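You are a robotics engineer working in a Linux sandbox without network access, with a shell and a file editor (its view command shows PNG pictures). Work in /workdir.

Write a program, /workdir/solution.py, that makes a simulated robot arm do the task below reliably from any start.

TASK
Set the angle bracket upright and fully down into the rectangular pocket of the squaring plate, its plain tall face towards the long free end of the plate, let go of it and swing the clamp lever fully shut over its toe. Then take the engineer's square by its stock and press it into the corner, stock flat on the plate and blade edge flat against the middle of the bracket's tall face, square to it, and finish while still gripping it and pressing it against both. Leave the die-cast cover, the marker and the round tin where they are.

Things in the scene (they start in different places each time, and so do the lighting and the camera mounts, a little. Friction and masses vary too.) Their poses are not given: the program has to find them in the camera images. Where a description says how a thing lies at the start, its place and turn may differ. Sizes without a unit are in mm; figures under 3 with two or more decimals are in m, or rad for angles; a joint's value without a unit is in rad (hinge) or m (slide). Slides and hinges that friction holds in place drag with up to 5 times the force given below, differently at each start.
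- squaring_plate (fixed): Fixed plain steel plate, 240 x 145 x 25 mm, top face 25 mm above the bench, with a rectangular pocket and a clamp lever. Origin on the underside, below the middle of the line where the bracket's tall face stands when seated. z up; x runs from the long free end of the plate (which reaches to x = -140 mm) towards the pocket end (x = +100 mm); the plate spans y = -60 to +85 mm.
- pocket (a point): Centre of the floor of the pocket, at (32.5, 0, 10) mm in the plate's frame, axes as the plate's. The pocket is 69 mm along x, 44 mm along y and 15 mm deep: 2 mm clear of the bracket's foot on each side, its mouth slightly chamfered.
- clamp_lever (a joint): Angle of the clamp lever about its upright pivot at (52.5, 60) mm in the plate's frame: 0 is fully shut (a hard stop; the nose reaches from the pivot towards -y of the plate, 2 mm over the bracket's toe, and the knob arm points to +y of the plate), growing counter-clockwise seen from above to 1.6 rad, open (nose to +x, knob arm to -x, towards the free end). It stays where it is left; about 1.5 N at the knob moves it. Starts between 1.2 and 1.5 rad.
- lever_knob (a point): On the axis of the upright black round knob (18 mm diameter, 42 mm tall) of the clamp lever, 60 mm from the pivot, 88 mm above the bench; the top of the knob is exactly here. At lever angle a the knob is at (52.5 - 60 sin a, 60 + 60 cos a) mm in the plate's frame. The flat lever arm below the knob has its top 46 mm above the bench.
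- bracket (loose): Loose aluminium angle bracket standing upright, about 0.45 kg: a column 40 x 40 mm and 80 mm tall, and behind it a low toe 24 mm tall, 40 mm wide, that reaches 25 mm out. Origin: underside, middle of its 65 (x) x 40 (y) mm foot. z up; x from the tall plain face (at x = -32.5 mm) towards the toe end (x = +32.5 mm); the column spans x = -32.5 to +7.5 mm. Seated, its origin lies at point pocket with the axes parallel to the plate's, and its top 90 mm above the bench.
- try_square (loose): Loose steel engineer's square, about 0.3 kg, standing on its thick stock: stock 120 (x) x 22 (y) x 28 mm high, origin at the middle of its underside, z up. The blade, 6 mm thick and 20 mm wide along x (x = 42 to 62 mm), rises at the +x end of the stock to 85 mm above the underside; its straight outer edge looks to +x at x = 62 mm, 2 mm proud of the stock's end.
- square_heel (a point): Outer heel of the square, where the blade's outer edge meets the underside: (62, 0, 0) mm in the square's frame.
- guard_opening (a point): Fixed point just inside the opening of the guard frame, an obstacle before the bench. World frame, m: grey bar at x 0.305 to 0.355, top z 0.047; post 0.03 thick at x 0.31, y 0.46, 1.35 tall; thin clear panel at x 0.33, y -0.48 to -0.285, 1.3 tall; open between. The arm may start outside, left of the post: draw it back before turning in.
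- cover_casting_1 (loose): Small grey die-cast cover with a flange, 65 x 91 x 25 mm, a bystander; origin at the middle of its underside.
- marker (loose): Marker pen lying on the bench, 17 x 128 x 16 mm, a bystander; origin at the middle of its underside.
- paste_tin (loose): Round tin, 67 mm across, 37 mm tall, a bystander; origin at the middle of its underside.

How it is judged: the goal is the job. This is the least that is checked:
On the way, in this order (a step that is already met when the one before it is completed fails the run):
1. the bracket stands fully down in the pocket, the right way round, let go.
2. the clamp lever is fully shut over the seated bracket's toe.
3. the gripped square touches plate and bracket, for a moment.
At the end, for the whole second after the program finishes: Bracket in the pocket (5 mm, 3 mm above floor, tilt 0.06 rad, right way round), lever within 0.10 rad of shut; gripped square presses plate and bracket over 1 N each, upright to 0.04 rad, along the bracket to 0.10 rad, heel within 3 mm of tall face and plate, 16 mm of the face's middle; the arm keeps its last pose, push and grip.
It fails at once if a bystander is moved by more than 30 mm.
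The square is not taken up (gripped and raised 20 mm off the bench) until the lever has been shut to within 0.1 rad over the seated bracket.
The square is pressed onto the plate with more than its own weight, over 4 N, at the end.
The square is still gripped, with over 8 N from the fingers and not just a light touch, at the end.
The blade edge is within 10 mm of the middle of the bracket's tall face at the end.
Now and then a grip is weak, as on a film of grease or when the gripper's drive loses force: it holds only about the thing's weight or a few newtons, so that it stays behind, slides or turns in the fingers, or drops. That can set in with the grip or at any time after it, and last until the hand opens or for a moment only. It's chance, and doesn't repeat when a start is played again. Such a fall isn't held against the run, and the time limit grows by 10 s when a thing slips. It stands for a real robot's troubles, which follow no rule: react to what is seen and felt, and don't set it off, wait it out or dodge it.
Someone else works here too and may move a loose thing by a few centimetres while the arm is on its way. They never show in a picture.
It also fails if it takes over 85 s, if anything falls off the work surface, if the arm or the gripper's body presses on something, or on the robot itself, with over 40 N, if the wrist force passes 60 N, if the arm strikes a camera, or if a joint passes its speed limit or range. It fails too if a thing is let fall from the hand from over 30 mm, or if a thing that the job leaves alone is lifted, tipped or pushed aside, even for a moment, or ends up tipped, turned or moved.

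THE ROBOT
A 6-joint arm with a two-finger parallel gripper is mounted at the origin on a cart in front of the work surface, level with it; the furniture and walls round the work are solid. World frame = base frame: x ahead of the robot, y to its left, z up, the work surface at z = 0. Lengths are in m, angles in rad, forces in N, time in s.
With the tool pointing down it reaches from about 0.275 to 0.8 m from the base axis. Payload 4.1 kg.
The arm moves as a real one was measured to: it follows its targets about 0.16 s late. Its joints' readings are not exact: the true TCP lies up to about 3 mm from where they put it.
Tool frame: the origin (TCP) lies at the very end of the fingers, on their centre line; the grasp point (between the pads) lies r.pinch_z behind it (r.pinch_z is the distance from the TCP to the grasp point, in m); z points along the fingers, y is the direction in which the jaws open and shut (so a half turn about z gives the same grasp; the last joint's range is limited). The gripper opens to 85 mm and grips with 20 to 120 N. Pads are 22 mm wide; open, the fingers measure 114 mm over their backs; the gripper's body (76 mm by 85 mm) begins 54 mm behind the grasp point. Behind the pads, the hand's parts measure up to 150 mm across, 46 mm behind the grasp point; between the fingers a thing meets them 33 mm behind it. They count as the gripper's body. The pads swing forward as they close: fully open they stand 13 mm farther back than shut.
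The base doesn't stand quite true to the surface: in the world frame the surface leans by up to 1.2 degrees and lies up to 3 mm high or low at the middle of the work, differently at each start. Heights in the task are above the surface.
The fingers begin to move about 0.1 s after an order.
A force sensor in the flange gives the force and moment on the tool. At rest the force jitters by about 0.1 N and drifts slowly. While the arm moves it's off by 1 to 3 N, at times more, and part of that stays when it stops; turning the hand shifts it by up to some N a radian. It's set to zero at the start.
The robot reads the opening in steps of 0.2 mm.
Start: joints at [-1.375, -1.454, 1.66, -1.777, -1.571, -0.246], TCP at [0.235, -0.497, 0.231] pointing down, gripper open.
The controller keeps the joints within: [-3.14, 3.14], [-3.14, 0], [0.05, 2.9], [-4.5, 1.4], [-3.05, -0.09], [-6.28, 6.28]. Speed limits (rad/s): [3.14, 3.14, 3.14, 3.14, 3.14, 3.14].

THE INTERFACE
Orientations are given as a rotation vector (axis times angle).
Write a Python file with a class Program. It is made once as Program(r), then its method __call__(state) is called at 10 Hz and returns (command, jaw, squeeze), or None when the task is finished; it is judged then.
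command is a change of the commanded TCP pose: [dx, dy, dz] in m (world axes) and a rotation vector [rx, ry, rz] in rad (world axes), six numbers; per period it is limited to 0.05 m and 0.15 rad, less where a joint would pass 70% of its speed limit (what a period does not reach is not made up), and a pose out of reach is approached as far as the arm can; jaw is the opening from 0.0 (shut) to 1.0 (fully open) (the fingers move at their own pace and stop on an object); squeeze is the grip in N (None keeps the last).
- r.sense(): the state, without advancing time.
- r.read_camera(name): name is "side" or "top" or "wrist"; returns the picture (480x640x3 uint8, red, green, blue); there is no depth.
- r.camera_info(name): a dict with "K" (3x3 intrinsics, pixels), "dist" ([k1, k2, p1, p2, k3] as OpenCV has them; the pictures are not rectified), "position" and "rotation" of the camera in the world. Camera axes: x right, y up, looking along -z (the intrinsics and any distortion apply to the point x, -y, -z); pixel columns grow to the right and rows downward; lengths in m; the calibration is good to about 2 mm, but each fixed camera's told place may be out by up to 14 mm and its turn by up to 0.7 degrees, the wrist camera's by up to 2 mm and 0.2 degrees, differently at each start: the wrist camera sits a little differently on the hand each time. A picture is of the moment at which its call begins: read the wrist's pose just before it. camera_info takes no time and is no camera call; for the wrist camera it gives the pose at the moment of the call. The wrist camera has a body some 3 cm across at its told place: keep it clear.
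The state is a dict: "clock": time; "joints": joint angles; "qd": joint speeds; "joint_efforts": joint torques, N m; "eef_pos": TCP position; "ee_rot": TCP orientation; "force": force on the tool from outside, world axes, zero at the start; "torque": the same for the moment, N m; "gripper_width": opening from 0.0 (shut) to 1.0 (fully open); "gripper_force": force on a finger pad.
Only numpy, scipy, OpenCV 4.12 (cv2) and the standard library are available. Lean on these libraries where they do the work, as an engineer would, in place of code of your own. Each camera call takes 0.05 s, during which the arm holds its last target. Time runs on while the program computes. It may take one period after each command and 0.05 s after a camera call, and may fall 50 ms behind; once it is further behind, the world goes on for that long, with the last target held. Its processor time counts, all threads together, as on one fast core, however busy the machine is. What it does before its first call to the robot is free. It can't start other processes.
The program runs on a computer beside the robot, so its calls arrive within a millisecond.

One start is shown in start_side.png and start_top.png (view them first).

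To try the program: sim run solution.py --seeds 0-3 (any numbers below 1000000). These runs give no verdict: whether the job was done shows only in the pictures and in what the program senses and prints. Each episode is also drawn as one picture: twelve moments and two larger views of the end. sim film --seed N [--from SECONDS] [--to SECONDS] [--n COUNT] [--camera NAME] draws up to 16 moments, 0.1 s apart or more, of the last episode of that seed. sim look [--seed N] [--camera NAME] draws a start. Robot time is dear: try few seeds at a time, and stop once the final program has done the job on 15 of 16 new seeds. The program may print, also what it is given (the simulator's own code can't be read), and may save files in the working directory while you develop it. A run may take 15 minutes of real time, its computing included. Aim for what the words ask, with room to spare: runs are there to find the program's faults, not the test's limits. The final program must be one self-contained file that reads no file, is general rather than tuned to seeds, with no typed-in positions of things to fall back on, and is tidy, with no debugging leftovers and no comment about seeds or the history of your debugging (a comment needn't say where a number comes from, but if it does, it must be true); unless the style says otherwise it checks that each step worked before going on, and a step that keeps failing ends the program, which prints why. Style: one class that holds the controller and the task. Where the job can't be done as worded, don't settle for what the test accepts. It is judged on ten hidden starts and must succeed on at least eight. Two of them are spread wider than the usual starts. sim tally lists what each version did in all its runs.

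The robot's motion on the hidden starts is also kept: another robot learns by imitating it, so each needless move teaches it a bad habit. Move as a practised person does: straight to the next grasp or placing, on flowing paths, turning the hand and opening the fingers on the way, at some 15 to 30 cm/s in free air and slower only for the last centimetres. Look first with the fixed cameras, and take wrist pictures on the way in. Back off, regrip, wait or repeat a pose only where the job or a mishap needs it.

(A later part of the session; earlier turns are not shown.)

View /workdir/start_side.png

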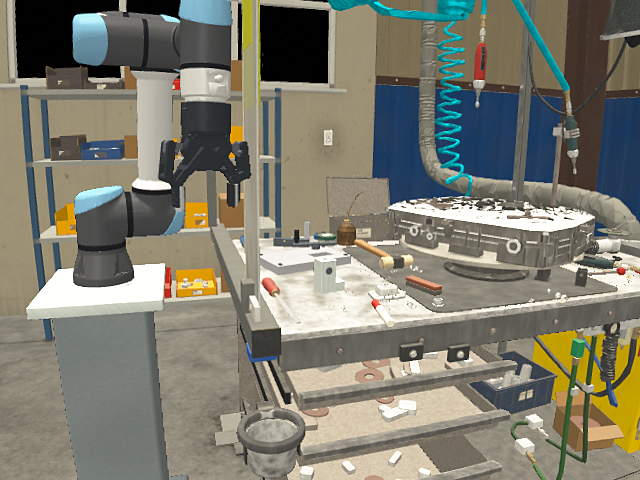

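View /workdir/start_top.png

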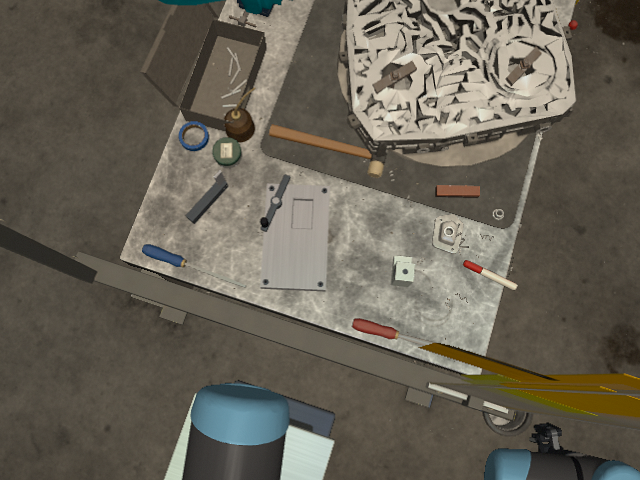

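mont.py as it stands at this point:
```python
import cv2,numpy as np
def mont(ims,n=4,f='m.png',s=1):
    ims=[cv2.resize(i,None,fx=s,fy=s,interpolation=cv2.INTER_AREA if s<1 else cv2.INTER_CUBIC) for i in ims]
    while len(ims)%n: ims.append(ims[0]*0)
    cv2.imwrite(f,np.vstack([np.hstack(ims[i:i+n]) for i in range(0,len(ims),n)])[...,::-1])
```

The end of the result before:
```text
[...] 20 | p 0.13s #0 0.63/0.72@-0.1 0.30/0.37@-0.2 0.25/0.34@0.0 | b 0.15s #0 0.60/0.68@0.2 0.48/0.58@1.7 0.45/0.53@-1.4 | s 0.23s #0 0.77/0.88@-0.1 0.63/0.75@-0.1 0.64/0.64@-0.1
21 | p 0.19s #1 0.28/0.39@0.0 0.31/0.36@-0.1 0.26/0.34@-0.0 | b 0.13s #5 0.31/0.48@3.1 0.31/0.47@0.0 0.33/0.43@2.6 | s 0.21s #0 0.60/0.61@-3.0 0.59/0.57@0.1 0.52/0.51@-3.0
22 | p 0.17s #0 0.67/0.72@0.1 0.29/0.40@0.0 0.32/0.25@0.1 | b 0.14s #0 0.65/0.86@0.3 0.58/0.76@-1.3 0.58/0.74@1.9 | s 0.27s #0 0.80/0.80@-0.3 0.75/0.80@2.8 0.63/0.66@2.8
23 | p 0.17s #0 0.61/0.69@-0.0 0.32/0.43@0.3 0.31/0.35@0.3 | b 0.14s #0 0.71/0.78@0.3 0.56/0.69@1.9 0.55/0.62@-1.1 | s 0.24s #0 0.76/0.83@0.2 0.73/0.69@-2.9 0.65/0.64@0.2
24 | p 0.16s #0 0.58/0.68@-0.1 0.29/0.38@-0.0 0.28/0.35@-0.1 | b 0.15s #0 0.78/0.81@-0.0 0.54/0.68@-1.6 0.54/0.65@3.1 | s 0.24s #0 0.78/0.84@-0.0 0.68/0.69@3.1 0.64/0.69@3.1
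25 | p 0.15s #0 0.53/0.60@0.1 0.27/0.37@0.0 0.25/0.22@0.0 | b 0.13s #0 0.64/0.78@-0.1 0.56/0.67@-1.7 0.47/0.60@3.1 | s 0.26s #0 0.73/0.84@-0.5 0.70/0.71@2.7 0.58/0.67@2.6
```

```bash
cd /workdir; cat > part_task.py <<'E'


def search(view, model, base, span, turn_span=np.pi):
    """Best fit of a part that rests like the base pose, somewhere within span of it."""
    size = np.linalg.norm(model.points[:, :2], axis=1).max()
    turns = np.arange(-turn_span, turn_span, 4.5 * MM / size)
    fits = [fit_edges(view, model, frame, FRESH, (5, 3, 2)) for _, frame in sweep(view, model, base, span, turns, 5)]
    for fit in fits:
        fit.quality *= (0.4 + 0.6 * match_contrast(view, model, fit.pose)) * min(1, fit.count / 40)
    # Between look-alike turns, prefer the one nearer to the base pose.
    return max(fits, key=lambda fit: fit.quality - 0.03 * np.linalg.norm(turn_between(base, fit.pose)))


FRESH = np.diag([4 * MM, 4 * MM, 3 * MM, 0.01, 0.01, 0.06]) ** 2        # covariance of a new find
WANDER = np.diag([1.5 * MM, 1.5 * MM, 0.7 * MM, 0.002, 0.002, 0.01]) ** 2   # added between pictures

# ---------------------------------------------------------------- the arm and its hand

PERIOD = 0.1
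FAST, MEDIUM, SLOW = 0.3, 0.16, 0.06       # m/s
TURN_RATE = 1.1                            # rad/s
SMOOTHING = np.array([1, 2, 2, 1]) / 6     # moving average that rounds corners and ramps speeds
FULL_OPENING = 85 * MM
HAND_DOWN = pose(rotvec=np.pi * X)         # fingers down, wrist camera towards +x
PANEL_EDGE = np.array([0.33, -0.285])
ENTRY = ((0.195, -0.25, 0.23), (0.37, -0.07, 0.23))     # round the panel's edge into the guard's opening
BENCH_MIDDLE, BENCH_SPAN = (0.56, 0.04, 0), (0.14, 0.42)
LOOKOUTS = ((0.58, -0.08, 0.32), (0.58, 0.2, 0.32))


def hand_boxes(opening):
    """The fingers, their links, the body and the camera as boxes in the tool frame."""
    half, back = opening / 2 / MM, 13 * (opening / FULL_OPENING) ** 2
    side = np.array([[[-11, half, -38 - back], [11, half + 9, -back]],
                     [[-9, half, -38 - back], [9, half + 15, -14 - back]],
                     [[-17, half, -60], [17, half + 26, -36 - back]],
                     [[-19, 0, -100], [19, 0.45 * half + 56, -54]]])
    middle = np.array([[[-38, -43, -160], [38, 43, -73]], [[55, -21, -157], [85, 10, -127]]])
    return np.vstack([side, np.sort(side * [1, -1, 1], axis=1), middle]) * MM


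def panel_margin(tool):
    """Angle by which the base joint may still turn right before the forearm is too near the guard panel."""
    wrist = place(tool, np.array([0, 0, -0.273]))[:2]
    base_angle = np.arctan2(wrist[1], wrist[0]) - np.arcsin(0.1333 / np.linalg.norm(wrist))
    forearm_end = np.sqrt(wrist @ wrist - 0.1333 ** 2) - 0.1
    edge = np.linalg.norm(PANEL_EDGE)
    room = np.interp(forearm_end - edge, [0.025, 0.06], [0.063, 0.041])     # the forearm's end is thicker
    return base_angle - np.arctan2(PANEL_EDGE[1], PANEL_EDGE[0]) - np.arcsin(room / edge)


def raised(frame, height):
    return nudged(frame, np.r_[0, 0, height, 0, 0, 0])


def at_height(frame, height):
    return raised(frame, height - frame[2, 3])


class Program:
    """The controller and the task; the task is a generator that yields one command per period."""

    def __init__(self, r):
        cv2.setNumThreads(1)
        models = {"plate": plate_model(), "bracket": bracket_model(), "square": square_model()}
        self.plate, self.bracket, self.square = (
            SimpleNamespace(name=name, model=model, pose=None, covariance=FRESH, seen=-np.inf, misses=0)
            for name, model in models.items())
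        self.lever_model, self.lever_angle, self.lever_seen = lever_model(), 1.35, -np.inf
        self.r = r
        self.state = r.sense()
        self.target = self.tool()
        self.leads = [self.target] * len(SMOOTHING)
        self.opening, self.squeeze = FULL_OPENING, 80.0
        self.inside_guard = False
        self.ticks = 0
        self.watched = []
        self.held = self.grip = self.first_grip = None
        self.mishap = None
        self.forces = [np.zeros(3)] * 4
        self.script = self.task()

    def __call__(self, state):
        self.state = state
        self.forces = self.forces[1:] + [np.array(state["force"])]
        try:
            return next(self.script, None)
        except RuntimeError as reason:
            print(f"Stopped at {state['clock']:.1f} s: {reason}")
            return None

    # ------------------------------------------------------------ the task

    def task(self):
        self.locate(self.view("top"), [self.plate, self.bracket, self.square])
        yield from self.enter_guard()
        yield from self.survey([self.plate, self.bracket, self.square])
        yield from self.attempt(self.seat_bracket, "seat the bracket")
        yield from self.attempt(self.shut_lever, "shut the lever")
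        yield from self.attempt(self.press_square, "press the square into the corner")

    def attempt(self, job, what, tries=4):
        for _ in range(tries):
            self.mishap = None
            if (yield from job()):
                return
            print(f"{self.state['clock']:.1f} s: did not {what}: {self.mishap}")
            yield from self.recover()
        raise RuntimeError(f"could not {what} in {tries} tries: {self.mishap}")

    def enter_guard(self):
        self.opening = 62 * MM
        start = heading(self.target)
        legs = [(pose(point, share * start * Z) @ HAND_DOWN, FAST) for point, share in zip(ENTRY, (0.75, 0.4))]
        yield from self.follow(lambda: legs)
        self.inside_guard = True

    def survey(self, parts):
        """Look down on the bench with the wrist camera for parts whose place is not known."""
        for lookout in LOOKOUTS:
            missing = [part for part in parts if part.pose is None]
            if not missing:
                return
            yield from self.follow(lambda: [(pose(lookout) @ HAND_DOWN, FAST)])
            yield from self.settle()
            self.locate(self.view("wrist"), missing)
        missing = [part.name for part in parts if part.pose is None]
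        if missing:
            raise RuntimeError("cannot find the " + " or the ".join(missing))

    def seat_bracket(self):
        part = self.bracket
        if not (yield from self.pick(part)):
            return False
        self.watched = [self.plate]

        def above_floor(height):
            return self.hand_for(self.plate.pose @ pose((32.5 * MM, 0, 10 * MM + height)))

        yield from self.carry(lambda: above_floor(28 * MM))
        yield from self.until_seen(self.plate, lambda: above_floor(28 * MM))
        yield from self.follow(lambda: [(above_floor(28 * MM), SLOW), (above_floor(18 * MM), SLOW),
                                        (above_floor(3 * MM), 0.04)], force_limit=10)
        self.watched = []
        touched = yield from self.feel(-self.plate.pose[:3, 2], 6 * MM, 4.0)
        if self.mishap:
            return False
        self.release(56 * MM)
        yield from self.hold(4)
        self.watched = [self.plate, part]
        yield from self.follow(lambda: [(self.withdrawn(0.108), MEDIUM)], once=True)
        error = self.seating_error()
        if not touched or np.abs(error[:3]).max() > 3.5 * MM or np.abs(error[3:]).max() > 0.08:
            self.mishap = f"it is off its seat by {np.round(error[:3] / MM, 1)} mm"
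        return not self.mishap

    def seating_error(self):
        return difference(pose((32.5 * MM, 0, 10 * MM)), np.linalg.inv(self.plate.pose) @ self.bracket.pose)

    def shut_lever(self):
        """Lower the open fingers round the knob and swing it home with the inside of one of them."""
        self.opening = 32 * MM
        self.watched = [self.plate]
        play = (self.opening / 2 - 9 * MM)

        def at_knob(angle, height, lead=0.0):
            knob = place(pose(PIVOT, angle * Z), 60 * MM * Y) + height * Z
            hand = pose(knob, (0.5 * angle - 1.1) * Z) @ pose(lead * Y) @ HAND_DOWN
            return self.plate.pose @ hand

        yield from self.follow(lambda: [(at_knob(self.lever_angle, 0.108), MEDIUM),
                                        (at_knob(self.lever_angle, 0.104), SLOW),
                                        (at_knob(self.lever_angle, 0.066), 0.1)])
        self.watched = []
        arc = [(at_knob(angle, 0.066, play), 0.09) for angle in np.linspace(self.lever_angle, 0.06, 9)[1:]]
        yield from self.follow(lambda: arc, force_limit=22)
        yield from self.feel(self.plate.pose[:3, 0], 9 * MM, 12.0, speed=0.012, zero=self.zero)
        if self.mishap:
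            return False
        self.watched = [self.plate, self.bracket]
        pushed = self.state["clock"]
        yield from self.follow(lambda: [(at_knob(0, 0.074), SLOW), (at_knob(0, 0.112), MEDIUM)])
        if self.lever_seen < pushed or self.lever_angle > 0.05:
            self.mishap = f"it was last seen at {self.lever_angle:.2f} rad"
        return not self.mishap

    def press_square(self):
        part = self.square
        if not (yield from self.pick(part)):
            return False
        self.watched = [self.plate, self.bracket]

        def before_face(gap, height):
            seat = np.linalg.inv(self.plate.pose) @ self.bracket.pose
            face = place(seat, np.array([-32.5 * MM, 0, 0]))
            corner = pose((*face[:2], 25 * MM), heading(seat) * Z)
            return self.hand_for(self.plate.pose @ corner @ pose((-62 * MM - gap, 0, height)))

        yield from self.carry(lambda: before_face(30 * MM, 20 * MM))
        yield from self.follow(lambda: [(before_face(30 * MM, 20 * MM), SLOW), (before_face(10 * MM, 5 * MM), SLOW),
                                        (before_face(3 * MM, 2.5 * MM), 0.03)], force_limit=10)
        self.watched = []
        yield from self.feel(self.plate.pose[:3, 0], 10 * MM, 5.0)
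        zero = self.zero
        yield from self.feel(-self.plate.pose[:3, 2], 6 * MM, 8.0, zero=zero)
        yield from self.hold(15)
        return not self.mishap

    def recover(self):
        raise RuntimeError("no recovery")
        yield

    # ------------------------------------------------------------ picking and carrying

    def grasps(self, part):
        """Ways to hold a part: (cost, tool pose in the part's frame)."""
        if part is self.bracket:
            for turn in (0, -np.pi / 2, np.pi / 2):
                for lean in np.radians(np.arange(-40, 41, 4)):
                    hand = pose((-12.5 * MM if turn else -10 * MM, 0, 60 * MM), turn * Z) @ pose(rotvec=lean * Y)
                    yield abs(lean) + 0.2 * abs(turn) + 0.1 * (turn > 0), hand @ HAND_DOWN @ pose(self.r.pinch_z * Z)
        else:
            for along in (-6, -18, -30):
                for lean in np.radians(np.arange(-12, 17, 4)):
                    for roll in np.radians(np.arange(0, 31, 3)):
                        height = 7 * MM + 24 * MM * np.sin(roll)
                        hand = pose((along * MM, 0, height), -roll * X) @ pose(rotvec=lean * Y) @ HAND_DOWN
                        yield abs(lean) + 2 * roll - 0.008 * along, hand

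    def choose_grasp(self, part, opening):
        corners = np.vstack([box_edges(box, 15 * MM)[:, :3] for box in hand_boxes(opening)])
        obstacles = self.obstacles(part)
        if part is self.square:
            obstacles.append((part.pose, BLADE_BOX))
        for _, grasp in sorted(self.grasps(part), key=lambda option: option[0]):
            hand = part.pose @ grasp
            if panel_margin(hand) > 0.005:
                points = place(hand, corners)
                if not any(within(place(np.linalg.inv(frame), points), box, 3 * MM).any() for frame, box in obstacles):
                    return grasp
        raise RuntimeError(f"the hand cannot reach the {part.name} where it lies")

    def pick(self, part):
        """Come down on a part, steering by the wrist camera, and grip it."""
        width = 40 * MM if part is self.bracket else 22 * MM
        self.opening = width + 20 * MM
        self.watched = [part]
        part.seen = -np.inf
        plan = SimpleNamespace(pose=part.pose, grasp=self.choose_grasp(part, self.opening))

        def hand(height=None):
            change = difference(plan.pose, part.pose)
            if np.linalg.norm(change[:2]) > 5 * MM or abs(change[5]) > 0.1:
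                plan.pose, plan.grasp = part.pose, self.choose_grasp(part, self.opening)
            grasp = part.pose @ plan.grasp
            return grasp if height is None else at_height(grasp, height)

        far = np.linalg.norm(difference(self.leads[-1], hand())[:2]) > 0.06
        yield from self.follow(lambda: [(hand(0.16), FAST)] * int(far) + [(hand(0.115), MEDIUM)])
        yield from self.until_seen(part, lambda: hand(0.115))
        yield from self.follow(lambda: [(hand(0.115), MEDIUM), (raised(hand(), 20 * MM), MEDIUM), (hand(), SLOW)],
                               force_limit=14)
        yield from self.hold(3)
        if self.mishap:
            return False
        self.watched = []
        self.opening = 0.0
        for _ in range(15):
            before = self.width()
            yield from self.hold(1)
            if self.state["gripper_force"] > 10 and abs(self.width() - before) < 0.5 * MM:
                break
        if abs(self.width() - width) > 4 * MM:
            self.mishap = f"the fingers closed to {self.width() / MM:.0f} mm"
            return False
        self.held = part
        self.grip = self.flat_on_pads(np.linalg.inv(self.tool()) @ part.pose)
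        self.first_grip = None
        return True

    def flat_on_pads(self, grip):
        """The grip turned about the TCP so that the part's sides lie flat on the pads."""
        side = grip[:3, np.argmax(np.abs(grip[1, :3]))]
        return pose(rotvec=np.cross(side, Y) * np.sign(side[1])) @ grip

    def release(self, opening):
        if self.held:
            self.held.pose, self.held.covariance = self.tool() @ self.grip, FRESH
        self.held, self.opening = None, opening

    def hand_for(self, part_pose):
        return part_pose @ np.linalg.inv(self.grip)

    def withdrawn(self, height):
        return at_height(self.leads[-1], height)

    def obstacles(self, but):
        lever = self.lever_pose()
        found = [(self.plate.pose, PLATE_BOX)] + [(lever, box) for box in self.lever_model.boxes]
        for part in (self.bracket, self.square):
            if part is not but and part.pose is not None:
                found += [(part.pose, box) for box in part.model.boxes]
        return found

    def carry(self, goal):
        """Lift the held part just high enough to clear what is on its way, and take it to the goal."""
        start = self.leads[-1]
        way = difference(start, goal())
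        swept = np.vstack([place(nudged(start, share * way) @ self.grip, self.held.model.points)
                           for share in np.linspace(0, 1, 25)])
        height = 55 * MM
        for frame, box in self.obstacles(self.held):
            local = place(np.linalg.inv(frame), swept)
            if within(local[:, :2], box[:, :2], 15 * MM).any():
                height = max(height, place(frame, box)[:, 2].max() + 16 * MM)
        height += start[2, 3] - (start @ self.grip)[2, 3]
        yield from self.follow(lambda: [(raised(start, 10 * MM), 0.1), (at_height(start, height), 0.2),
                                        (at_height(goal(), height), 0.25), (goal(), MEDIUM)])

    # ------------------------------------------------------------ seeing

    def tool(self):
        return pose(self.state["eef_pos"], self.state["ee_rot"])

    def width(self):
        return self.state["gripper_width"] * FULL_OPENING

    def lever_pose(self, angle=None):
        return self.plate.pose @ pose(PIVOT, (self.lever_angle if angle is None else angle) * Z)

    def view(self, camera):
        self.state = self.r.sense()
        info = self.r.camera_info(camera)
        view = make_view(self.r.read_camera(camera), info)
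        if camera == "wrist":
            view.screens = [(self.tool(), hand_boxes(self.width())[:-1] + np.array([[-2 * MM], [2 * MM]]))]
        return view

    def locate(self, view, parts):
        """Search the whole bench for the parts."""
        for part in parts:
            if part is self.plate:
                fit = search(view, part.model, pose(BENCH_MIDDLE), (0.12, 0.22), 0.8)
            else:
                fit = search(view, part.model, pose(BENCH_MIDDLE), BENCH_SPAN)
            if fit.quality > (0.52 if part is self.plate else 0.62):
                part.pose, part.covariance = fit.pose, FRESH

    def look(self):
        """Take a wrist picture if it would show something of interest, and update what it shows."""
        lens = make_view(np.zeros((8, 8, 3)), self.r.camera_info("wrist"))
        shown = {}
        for part in self.watched:
            pixels = project(lens, place(part.pose, part.model.points))
            shown[part.name] = np.mean(np.all((pixels > 0) & (pixels < (640, 480)), axis=1))
        parts = [part for part in self.watched if shown[part.name] > (0.3 if part.seen > 0 else 0.7)]
        if not parts and not self.held:
            return
        view = self.view("wrist")
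        hand = view.screens
        if self.held:
            self.track_held(view)
        for part in parts:
            view.screens = hand + [(other.pose, other.model.boxes) for other in (self.plate, self.bracket, self.square)
                                   if other is not part and other.seen > 0]
            if part is self.plate:
                view.screens.append((self.lever_pose(), self.lever_model.boxes[:2]))
            elif self.plate.seen > 0:
                view.screens.append((self.lever_pose(), self.lever_model.boxes))
            self.track(view, part, shown[part.name] > 0.7)
            if part is self.plate and part.misses == 0:
                view.screens.pop()
                self.track_lever(view)

    def track(self, view, part, may_search):
        good = 0.4 if part is self.plate else 0.55
        fit = fit_edges(view, part.model, part.pose, part.covariance + WANDER) if part.seen > 0 else None
        if may_search and (not fit or fit.quality < good):
            fit = search(view, part.model, part.pose, (0.06, 0.06), 0.12 if part is self.plate else np.pi)
        if fit and fit.quality > good and fit.count >= 25:
            part.pose, part.covariance, part.seen, part.misses = fit.pose, fit.covariance, self.state["clock"], 0
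        else:
            part.misses += 1
        return fit

    def track_lever(self, view):
        def rating(angle):
            quality, count = match_quality(view, self.lever_model, self.lever_pose(angle))
            return quality * min(1, count / 12)

        angle = max(np.arange(0, 1.62, 0.025), key=rating)
        fit = fit_edges(view, self.lever_model, self.lever_pose(angle), np.diag([5e-4] * 3 + [1e-3, 1e-3, 0.05]) ** 2, (5, 3))
        if fit.quality > 0.55 and fit.count >= 12:
            self.lever_angle = heading(np.linalg.inv(self.plate.pose) @ fit.pose)
            self.lever_seen = self.state["clock"]
        return fit

    def track_held(self, view):
        tool = self.tool()
        axes = np.kron(np.eye(2), tool[:3, :3])
        covariance = axes @ np.diag([3 * MM, 2 * MM, 3 * MM, 0.005, 0.04, 0.005]) ** 2 @ axes.T
        fit = fit_edges(view, self.held.model, tool @ self.grip, covariance, (14, 8, 4, 2))
        if fit.quality > 0.45:
            self.grip = self.flat_on_pads(np.linalg.inv(tool) @ fit.pose)
        self.held.pose = tool @ self.grip
        return fit

    def until_seen(self, part, hover):
        """Stay over a part until the wrist camera has it and the hand is lined up."""
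        for _ in range(15):
            lined_up = np.linalg.norm(difference(self.leads[-1], hover())[:2]) < 5 * MM
            if self.mishap or (part.misses == 0 and self.state["clock"] - part.seen < 0.6 and lined_up):
                return
            yield from self.follow(lambda: [(hover(), MEDIUM)])
        self.mishap = f"the {part.name} is not where it was"

    # ------------------------------------------------------------ moving

    def step(self, lead):
        """One period: the commanded pose is a moving average of the latest lead poses."""
        while self.inside_guard and panel_margin(lead) < 0:
            lead = nudged(lead, np.r_[0.3 * MM, 0.5 * MM, 0, 0, 0, 0])
        self.leads = self.leads[1:] + [lead]
        change = difference(self.target, nudged(lead, SMOOTHING @ [difference(lead, old) for old in self.leads]))
        change /= max(1, np.linalg.norm(change[:3]) / 0.04, np.linalg.norm(change[3:]) / 0.14)
        self.target = nudged(self.target, change)
        self.ticks += 1
        yield change, self.opening / FULL_OPENING, self.squeeze
        if self.ticks % 2 == 0:
            self.look()

    def halt(self, where):
        self.leads = [where] * len(SMOOTHING)

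    def hold(self, periods):
        for _ in range(periods):
            yield from self.step(self.leads[-1])

    def settle(self):
        yield from self.hold(len(SMOOTHING) + 1)

    def follow(self, route, force_limit=25, once=False):
        """Lead the hand along route(), a list of (pose, speed) that is asked for anew every period."""
        start, leg, done = self.leads[-1], 0, 0.0
        self.zero = np.mean(self.forces, axis=0)
        legs = route()
        while leg < len(legs) and not self.mishap:
            time = PERIOD
            while leg < len(legs) and time > 0:
                origin = legs[leg - 1][0] if leg else start
                way = difference(origin, legs[leg][0])
                duration = max(np.linalg.norm(way[:3]) / legs[leg][1], np.linalg.norm(way[3:]) / TURN_RATE, 1e-6)
                time, done = time - (1 - done) * duration, min(1.0, done + time / duration)
                lead = nudged(origin, done * way)
                if done == 1:
                    leg, done = leg + 1, 0.0
            yield from self.step(lead)
            if np.linalg.norm(self.forces[-1] - self.zero) > force_limit:
                self.halt(self.tool())
                self.mishap = "the hand met something on its way"
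            if not once:
                legs = route()

    def feel(self, direction, reach, force, speed=0.007, zero=None):
        """Creep on until something pushes back with the given force; says whether it did."""
        self.zero = np.mean(self.forces, axis=0) if zero is None else zero
        for _ in range(round(reach / speed / PERIOD) + 4):
            if self.mishap:
                break
            yield from self.step(nudged(self.leads[-1], np.r_[direction * speed * PERIOD, 0, 0, 0]))
            if (self.zero - self.forces[-1]) @ direction > force:
                self.halt(self.tool())
                return True
        return False
E
cat > part_dev.py <<'E'


import pickle, time as _t, sys as _s
_P = Program
class Program(_P):
    def __init__(s, r):
        s.L=[]; s.V=[]; s.E=[]
        s.id=int(abs(r.camera_info('top')['position'][0])*1e7); print('id',s.id)
        rc=r.read_camera
        class W:
            pinch_z=r.pinch_z; sense=staticmethod(r.sense); camera_info=staticmethod(r.camera_info)
            def read_camera(w,n):
                st=r.sense(); ci=r.camera_info(n); im=rc(n); s.V.append(dict(n=n,st=st,ci=ci,im=im,fits=[],grip=s.grip if s.held else None)); return im
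        super().__init__(W())
    def rec(s,name,fit,view):
        if fit is not None: s.V[-1]['fits'].append((name,fit.pose,fit.quality,fit.count,list(view.screens)))
        return fit
    def track(s,view,part,*a): return s.rec(part.name,super().track(view,part,*a),view)
    def track_lever(s,view): return s.rec('lever',super().track_lever(view),view)
    def track_held(s,view): 
        n=s.held.name
        return s.rec('held '+n,super().track_held(view),view)
    def __call__(s, st):
        t=_t.process_time()
        try: out=super().__call__(st)
        except Exception:
            import traceback; traceback.print_exc(file=_s.stdout); out=None
        g=s.script; names=[]
        while g is not None and getattr(g,'gi_frame',None): names.append(g.gi_code.co_name); g=g.gi_yieldfrom
        s.L.append(dict(st=st,target=s.target,out=out,where='/'.join(names[1:-1]).replace('attempt/',''),cpu=_t.process_time()-t,lever=s.lever_angle,
             plate=s.plate.pose,bracket=s.bracket.pose,square=s.square.pose,grip=s.grip if s.held else None))
        if out is None or (st['clock']>83 and not getattr(s,'dumped',0)):
            s.dumped=1; pickle.dump((s.L,s.V),open(f'd/r_{s.id}.pk','wb'))
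        return out
E
cat > b.sh <<'E'
cat part_vision.py part_task.py > solution.py; cat solution.py part_dev.py > dev.py
E
cat > an.py <<'E'
import sys,pickle,glob,os
from solution import *
from mont import mont
np.set_printoptions(precision=1,suppress=True,linewidth=200,floatmode='fixed')
def load(i): 
    f=f'd/r_{i}.pk' if i!='last' else max(glob.glob('d/r_*'),key=os.path.getmtime)
    return pickle.load(open(f,'rb'))
def vec(T): return np.r_[T[:3,3]*1e3,Rotation.from_matrix(T[:3,:3]).as_euler('xyz',degrees=True)]
if __name__=='__main__':
    L,V=load(sys.argv[2]); a,b=(float(x) for x in sys.argv[3:5]) if len(sys.argv)>4 else (0,99)
    if sys.argv[1]=='log':
        for l in L:
            s=l['st']
            if a<=s['clock']<=b: print(f"{s['clock']:.2f} {l['where']:38s}",s['eef_pos']*1e3,(l['target'][:3,3]-s['eef_pos'])*1e3,'F',s['force'],f"w{s['gripper_width']*85:.1f} g{s['gripper_force']:.0f} cpu{l['cpu']*1e3:.0f}")
    if sys.argv[1]=='fits':
        for v in V:
            s=v['st']
            if a<=s['clock']<=b:
                for n,T,q,c,_ in v['fits']:
                    if n.startswith('held'): T=HAND_DOWN@np.linalg.inv(pose(s['eef_pos'],s['ee_rot']))@T
                    print(f"{s['clock']:.2f} {n:13s} q{q:.2f} n{c}",vec(T))
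    if sys.argv[1]=='pics':
        M=dict(plate=plate_model(),bracket=bracket_model(),square=square_model(),lever=lever_model())
        W=[v for v in V if a<=v['st']['clock']<=b]; n=int(sys.argv[5]) if len(sys.argv)>5 else 12
        W=[W[i] for i in sorted(set(np.linspace(0,len(W)-1,n).round().astype(int)))]; o=[]
        for v in W:
            im=np.clip(v['im']*1.3,0,255).astype('u1'); view=make_view(v['im'],v['ci'])
            for k,(nm,T,q,c,sc) in enumerate(v['fits']):
                m=M[nm.split()[-1]]; view.screens=sc; P=place(T,m.points); P=P[in_sight(view,P,[(T,m.boxes)])]
                for u in project(view,P): cv2.circle(im,tuple(np.rint(u).astype(int).tolist()),1,[(255,0,0),(0,255,0),(255,255,0),(0,255,255)][k%4],-1)
                cv2.putText(im,f'{nm} {q:.2f}',(5,45+20*k),0,.6,(255,255,0),2)
            cv2.putText(im,f"{v['st']['clock']:.2f}",(5,20),0,.7,(255,255,0),2); o.append(im)
        mont(o,3 if n<=12 else 4,s=1 if n<=12 else .75)
E
sh b.sh; sim run dev.py --seeds 0; python3 an.py log last
```

```text
seed 0: ran (13.13 s, 0.38 s of it while the program computed)
  peaks (forces smoothed over 0.04 s; joint_speed as a share of its limit): {'wrist_N': 6.13, 'joint_speed': 0.31}
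  printed:
    id 2987040
    11.8 s: did not seat the bracket: it is off its seat by [-0.5  0.4 -4.2] mm
    Stopped at 11.8 s: no recovery
seed 0 drawn, picture: /workdir/pics/film_29_0.png
1 run
0.00 enter_guard/follow                     [ 235.2 -497.2  231.3] [-0.8  4.9 -0.0] F [0.0 0.0 0.0] w84.9 g0 cpu629
0.53 enter_guard/follow                     [ 235.1 -496.7  231.3] [-3.1 19.3 -0.1] F [-0.0 -0.1 -0.5] w84.9 g0 cpu3
0.63 enter_guard/follow                     [ 234.4 -492.9  231.2] [-6.5 40.2 -0.1] F [-0.1 -0.6 -0.6] w72.9 g0 cpu1
0.73 enter_guard/follow                     [ 232.6 -482.0  231.2] [-9.5 58.8 -0.3] F [-0.7 -1.6 -0.8] w62.0 g0 cpu0
0.83 enter_guard/follow                     [ 229.5 -462.4  231.3] [-11.1  68.9  -0.6] F [-2.1 -1.5  0.5] w62.0 g0 cpu3
0.93 enter_guard/follow                     [ 225.3 -436.5  231.5] [-11.8  72.5  -0.9] F [-0.8 -0.9 -2.1] w62.0 g0 cpu1
1.03 enter_guard/follow                     [ 220.7 -407.9  231.7] [-12.0  73.6  -1.2] F [-0.3  1.0  1.1] w62.0 g0 cpu1
1.13 enter_guard/follow                     [ 216.0 -378.6  231.7] [-12.1  73.9  -1.4] F [-0.1  1.1 -0.8] w62.0 g0 cpu0
1.23 enter_guard/follow                     [ 211.2 -349.0  231.6] [-9.3 73.1 -1.4] F [-1.0  0.4 -0.7] w62.0 g0 cpu1
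1.33 enter_guard/follow                     [ 206.7 -319.5  231.4] [ 0.3 70.0 -1.4] F [-3.2  0.4 -0.7] w62.0 g0 cpu0
1.43 enter_guard/follow                     [ 204.3 -290.6  231.2] [16.3 64.9 -1.2] F [-1.6 -0.9 -0.6] w62.0 g0 cpu1
1.53 enter_guard/follow                     [ 207.3 -263.4  230.8] [32.8 59.7 -0.8] F [-4.1  1.3 -0.9] w62.0 g0 cpu1
1.63 enter_guard/follow                     [ 217.1 -238.7  230.5] [43.8 56.5 -0.5] F [-2.3  0.2  1.2] w62.0 g0 cpu1
1.73 enter_guard/follow                     [ 233.0 -216.0  230.3] [48.8 55.3 -0.3] F [-1.1  1.3 -0.5] w62.0 g0 cpu0
1.83 enter_guard/follow                     [ 252.1 -194.2  230.1] [50.7 55.0 -0.1] F [-2.7  0.6 -0.3] w62.0 g0 cpu1
1.93 enter_guard/follow                     [ 272.3 -172.7  230.1] [51.3 55.0 -0.1] F [-1.2  0.2  0.5] w62.0 g0 cpu0
2.03 enter_guard/follow                     [ 293.0 -151.2  230.2] [50.6 54.1 -0.2] F [-1.4  0.7 -0.0] w62.0 g0 cpu2
2.13 seat_bracket/pick/follow               [ 313.7 -129.9  230.2] [47.6 53.0 -1.0] F [-3.6  0.3  0.3] w62.0 g0 cpu4
2.23 seat_bracket/pick/follow               [ 333.7 -109.0  230.2] [42.6 54.1 -3.3] F [-3.6  0.6  0.3] w62.0 g0 cpu2
2.33 seat_bracket/pick/follow               [352.1 -88.2 229.6] [37.6 58.0 -6.5] F [-2.7  1.4 -0.2] w59.9 g0 cpu0
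2.43 seat_bracket/pick/follow               [368.5 -66.5 227.9] [34.4 62.9 -9.4] F [-3.0 -0.3 -1.2] w59.9 g0 cpu1
2.53 seat_bracket/pick/follow               [383.2 -42.9 224.8] [ 32.9  65.8 -11.0] F [-7.4 -1.4  0.6] w59.9 g0 cpu0
2.63 seat_bracket/pick/follow               [396.9 -17.5 220.8] [ 32.4  67.0 -11.6] F [-4.0 -1.6 -0.3] w59.9 g0 cpu1
2.73 seat_bracket/pick/follow               [410.2   8.7 216.4] [ 32.2  67.4 -11.8] F [-3.4 -0.3 -2.5] w59.9 g0 cpu0
2.83 seat_bracket/pick/follow               [423.4  35.1 211.9] [ 32.2  67.5 -11.9] F [-4.5 -0.2 -0.4] w59.9 g0 cpu1
2.93 seat_bracket/pick/follow               [436.6  61.7 207.3] [ 32.2  67.5 -12.0] F [-4.6 -0.6  0.2] w59.9 g0 cpu0
3.03 seat_bracket/pick/follow               [449.7  88.2 202.7] [ 32.2  67.5 -12.1] F [-4.3 -3.1  2.2] w59.9 g0 cpu1
3.13 seat_bracket/pick/follow               [462.9 114.8 198.2] [ 32.2  67.5 -12.1] F [-6.0 -2.9 -0.2] w59.9 g0 cpu1
3.23 seat_bracket/pick/follow               [476.1 141.4 193.6] [ 32.2  67.5 -12.2] F [-4.8 -3.8 -1.0] w59.9 g0 cpu3
3.33 seat_bracket/pick/follow               [489.2 167.9 189.0] [ 32.2  67.4 -12.2] F [-5.4 -4.1 -1.2] w59.9 g0 cpu1
3.43 seat_bracket/pick/follow               [502.4 194.6 184.4] [ 32.2  67.4 -12.2] F [-6.8 -3.4  1.2] w59.9 g0 cpu2
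3.53 seat_bracket/pick/follow               [515.6 221.2 179.8] [ 32.2  67.3 -12.2] F [-5.1 -3.6 -2.5] w59.9 g0 cpu1
3.63 seat_bracket/pick/follow               [528.7 247.8 175.1] [ 27.5  62.7 -13.9] F [-7.5 -4.8 -2.7] w59.9 g0 cpu82
3.78 seat_bracket/pick/follow               [544.6 281.3 168.8] [ 13.1  42.1 -17.4] F [-6.2 -5.7  1.2] w59.9 g0 cpu0
3.88 seat_bracket/pick/follow               [552.1 299.6 163.8] [  2.7  27.5 -25.8] F [-4.6 -5.0 -0.1] w59.9 g0 cpu13
4.03 seat_bracket/pick/follow               [556.5 318.7 153.0] [ -4.4   7.8 -30.5] F [-6.6 -4.1  1.1] w59.9 g0 cpu0
4.13 seat_bracket/pick/follow               [555.7 324.2 143.0] [ -3.7   1.8 -36.2] F [-5.8 -7.3  0.3] w59.9 g0 cpu14
4.28 seat_bracket/pick/follow               [552.9 326.2 125.6] [ -1.0  -0.7 -34.6] F [-6.3 -5.2  0.1] w59.9 g0 cpu2
4.38 seat_bracket/pick/follow               [552.5 326.1 113.3] [ -0.4  -0.8 -37.1] F [-8.1 -4.6 -0.2] w59.9 g0 cpu13
4.53 seat_bracket/pick/follow               [552.1 325.7  94.6] [  0.2  -0.5 -30.5] F [-5.9 -4.6 -0.0] w59.9 g0 cpu0
4.63 seat_bracket/pick/follow               [552.3 325.5  82.7] [  0.2  -0.3 -27.3] F [-6.0 -5.0 -0.3] w59.9 g0 cpu20
4.78 seat_bracket/pick/follow               [552.2 325.2  67.3] [  0.4  -0.1 -18.0] F [-6.9 -5.9 -0.5] w59.9 g0 cpu3
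4.88 seat_bracket/pick/hold                 [552.4 325.2  59.6] [  0.3  -0.1 -14.7] F [-6.1 -5.8  0.1] w59.9 g0 cpu18
5.03 seat_bracket/pick/hold                 [552.5 325.1  51.0] [ 0.2 -0.0 -8.4] F [-6.2 -5.6 -0.3] w59.9 g0 cpu2
5.13 seat_bracket/pick/hold                 [552.6 325.1  47.1] [ 0.1 -0.0 -5.2] F [-7.2 -5.8 -0.9] w59.9 g0 cpu19
5.28 seat_bracket/pick/hold                 [552.7 325.1  43.4] [ 0.1  0.0 -1.5] F [-6.3 -5.8 -0.2] w59.9 g0 cpu2
5.38 seat_bracket/pick/hold                 [552.7 325.1  42.4] [ 0.0  0.0 -0.5] F [-6.3 -5.0  0.1] w59.9 g0 cpu0
5.48 seat_bracket/pick/hold                 [552.7 325.1  42.1] [ 0.0  0.0 -0.2] F [-6.4 -5.4 -0.1] w46.9 g0 cpu0
5.58 seat_bracket/pick/hold                 [552.9 325.2  42.2] [-0.2 -0.1 -0.3] F [-6.7 -5.7  3.5] w38.9 g83 cpu1
5.68 seat_bracket/carry/follow              [552.9 325.2  42.2] [-0.2 -0.1  1.4] F [-6.5 -5.4  3.3] w38.9 g83 cpu2
5.78 seat_bracket/carry/follow              [552.9 325.2  42.3] [-0.1 -0.1  8.0] F [-5.6 -5.2 -0.8] w38.9 g83 cpu24
5.93 seat_bracket/carry/follow              [552.3 325.0  43.2] [ 0.4  0.1 20.4] F [-5.8 -5.1 -5.9] w38.9 g82 cpu0
6.03 seat_bracket/carry/follow              [552.2 325.0  47.8] [ 0.5  0.2 34.1] F [-6.2 -4.9 -6.6] w38.9 g82 cpu20
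6.18 seat_bracket/carry/follow              [552.4 325.0  61.0] [ 0.3  0.1 40.9] F [-6.5 -5.4 -5.9] w38.9 g82 cpu0
6.28 seat_bracket/carry/follow              [552.4 325.0  74.2] [ 0.7 -1.0 46.8] F [-7.8 -5.4 -6.2] w38.9 g82 cpu22
6.43 seat_bracket/carry/follow              [552.7 325.0  97.0] [ 2.0 -7.4 38.7] F [-7.2 -5.2 -6.6] w38.9 g82 cpu2
6.53 seat_bracket/carry/follow              [552.9 323.9 111.9] [  5.5 -20.6  31.9] F [-7.8 -5.8 -5.4] w38.9 g82 cpu15
6.68 seat_bracket/carry/follow              [554.6 318.0 131.1] [  9.3 -36.1  15.1] F [-5.4 -3.7 -4.6] w38.9 g82 cpu1
6.78 seat_bracket/carry/follow              [557.2 307.9 138.8] [ 13.1 -50.2   7.4] F [-7.7 -4.4 -5.0] w38.9 g82 cpu17
6.93 seat_bracket/carry/follow              [562.9 285.8 144.4] [ 13.6 -52.3   1.8] F [-6.9 -3.2 -4.1] w38.9 g82 cpu0
7.03 seat_bracket/carry/follow              [567.8 267.4 145.3] [ 15.0 -58.1   0.9] F [-5.5 -5.4 -4.9] w38.9 g82 cpu19
7.18 seat_bracket/carry/follow              [575.1 238.9 145.6] [ 13.9 -53.8   0.6] F [-7.0 -2.5 -4.6] w38.9 g82 cpu1
7.28 seat_bracket/carry/follow              [580.2 219.5 145.7] [ 15.2 -58.5   0.5] F [-6.2 -4.1 -5.9] w38.9 g82 cpu22
7.43 seat_bracket/carry/follow              [587.7 190.6 145.6] [ 14.0 -53.8   0.5] F [-6.8 -2.6 -5.4] w38.9 g82 cpu1
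7.53 seat_bracket/carry/follow              [592.8 171.2 145.7] [ 15.2 -58.6   0.5] F [-6.0 -2.2 -5.5] w38.9 g82 cpu18
7.68 seat_bracket/carry/follow              [600.2 142.3 145.6] [ 14.0 -53.9   0.5] F [-8.0 -2.7 -5.0] w38.9 g82 cpu0
7.78 seat_bracket/carry/follow              [605.3 122.9 145.7] [ 12.9 -59.0   0.5] F [-5.8 -1.4 -5.8] w38.9 g82 cpu134
7.93 seat_bracket/carry/follow              [612.6  93.9 145.6] [  7.0 -54.5   0.3] F [-6.4 -0.1 -4.6] w38.9 g82 cpu0
8.03 seat_bracket/carry/follow              [616.1  74.3 145.6] [  3.6 -54.9  -2.8] F [-5.8 -3.1 -5.9] w38.9 g82 cpu63
8.18 seat_bracket/carry/follow              [619.0  45.4 145.2] [  1.3 -37.6 -10.8] F [-6.2 -1.8 -4.7] w38.9 g82 cpu1
8.28 seat_bracket/carry/follow              [619.6  29.0 143.0] [  1.6 -24.6 -22.0] F [-5.3 -3.0 -4.7] w38.9 g82 cpu79
8.43 seat_bracket/carry/follow              [620.1  11.8 134.9] [  1.4  -7.2 -29.6] F [-6.9 -4.3 -4.0] w38.9 g82 cpu0
8.53 seat_bracket/follow                    [620.8   7.0 125.4] [  0.9  -2.1 -33.8] F [-5.7 -2.2 -5.2] w38.9 g82 cpu71
8.68 seat_bracket/follow                    [621.1   5.0 108.2] [  0.7   0.0 -26.8] F [-6.0 -3.5 -5.6] w38.9 g82 cpu0
8.78 seat_bracket/follow                    [621.4   4.9  97.2] [  0.5   0.2 -22.5] F [-4.3 -2.7 -5.1] w38.9 g82 cpu80
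8.93 seat_bracket/follow                    [621.4   5.1  83.7] [  0.7   0.0 -13.6] F [-7.4 -2.9 -5.0] w38.9 g82 cpu0
9.03 seat_bracket/follow                    [621.5   5.1  77.5] [  0.6  -0.1 -11.6] F [-6.4 -4.0 -4.1] w38.9 g82 cpu54
9.18 seat_bracket/follow                    [621.6   5.2  70.8] [ 0.6 -0.1 -8.5] F [-5.9 -2.9 -4.6] w38.9 g82 cpu2
9.28 seat_bracket/feel                      [621.8   5.1  67.3] [ 0.5 -0.1 -7.7] F [-5.8 -2.9 -4.4] w38.9 g82 cpu55
9.43 seat_bracket/feel                      [621.8   5.1  62.7] [ 0.5 -0.1 -4.8] F [-6.1 -2.6 -5.0] w38.9 g82 cpu0
9.53 seat_bracket/feel                      [621.9   5.1  60.4] [ 0.4 -0.1 -3.4] F [-5.3 -3.0 -5.8] w38.9 g82 cpu19
9.68 seat_bracket/feel                      [621.9   5.2  57.9] [ 0.4 -0.1 -1.6] F [-5.9 -3.5 -5.0] w38.9 g82 cpu0
9.78 seat_bracket/feel                      [621.9   5.2  57.0] [ 0.4 -0.1 -1.4] F [-6.1 -3.6 -5.2] w38.9 g82 cpu25
9.93 seat_bracket/feel                      [621.9   5.2  56.0] [ 0.4 -0.1 -1.1] F [-6.2 -3.3 -4.7] w38.9 g82 cpu1
10.03 seat_bracket/feel                      [621.9   5.2  55.4] [ 0.3 -0.1 -1.2] F [-6.1 -3.1 -5.1] w38.9 g82 cpu23
10.18 seat_bracket/feel                      [621.9   5.2  54.6] [ 0.3 -0.1 -1.0] F [-5.8 -2.9 -4.7] w38.9 g82 cpu0
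10.28 seat_bracket/feel                      [621.9   5.2  54.0] [ 0.3 -0.1 -1.2] F [-5.7 -3.3 -4.8] w38.9 g82 cpu18
10.43 seat_bracket/feel                      [621.9   5.2  53.2] [ 0.3 -0.1 -1.0] F [-5.7 -3.1 -4.8] w38.9 g82 cpu0
10.53 seat_bracket/feel                      [621.9   5.2  52.6] [ 0.3 -0.1 -1.2] F [-5.8 -2.8 -4.8] w38.9 g82 cpu16
10.68 seat_bracket/feel                      [621.9   5.2  51.8] [ 0.4 -0.1 -1.0] F [-5.4 -2.9 -4.4] w38.9 g82 cpu0
10.78 seat_bracket/feel                      [621.9   5.2  51.2] [ 0.3 -0.1 -1.2] F [-6.2 -3.1 -4.5] w38.9 g82 cpu19
10.93 seat_bracket/hold                      [621.9   5.2  50.4] [ 0.4 -0.1 -0.9] F [-5.9 -2.8 -4.9] w38.9 g82 cpu0
11.03 seat_bracket/hold                      [621.9   5.2  49.8] [ 0.3 -0.1 -0.7] F [-5.8 -2.8 -4.9] w38.9 g82 cpu4
11.13 seat_bracket/hold                      [622.2   5.2  49.7] [ 0.0 -0.0 -0.7] F [-6.1 -3.2 -0.1] w52.1 g0 cpu0
11.23 seat_bracket/hold                      [622.2   5.2  49.3] [ 0.0  0.0 -0.3] F [-6.3 -2.6 -0.4] w55.9 g0 cpu1
11.33 seat_bracket/follow                    [622.2   5.2  49.1] [ 0.0 -0.0  2.5] F [-6.6 -3.0 -0.5] w55.9 g0 cpu1
11.43 seat_bracket/follow                    [622.2   5.2  49.2] [ 0.1 -0.0 10.4] F [-6.4 -2.8 -1.0] w55.9 g0 cpu95
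11.58 seat_bracket/follow                    [622.2   5.2  51.7] [ 0.1 -0.0 21.3] F [-6.1 -2.5 -1.3] w55.9 g0 cpu0
11.68 seat_bracket/follow                    [622.1   5.2  57.2] [ 0.1 -0.0 31.0] F [-5.8 -3.8 -0.2] w55.9 g0 cpu71
11.83                                        [622.3   5.1  70.6] [-0.1  0.0 17.6] F [-6.4 -3.3 -1.5] w55.9 g0 cpu0
```

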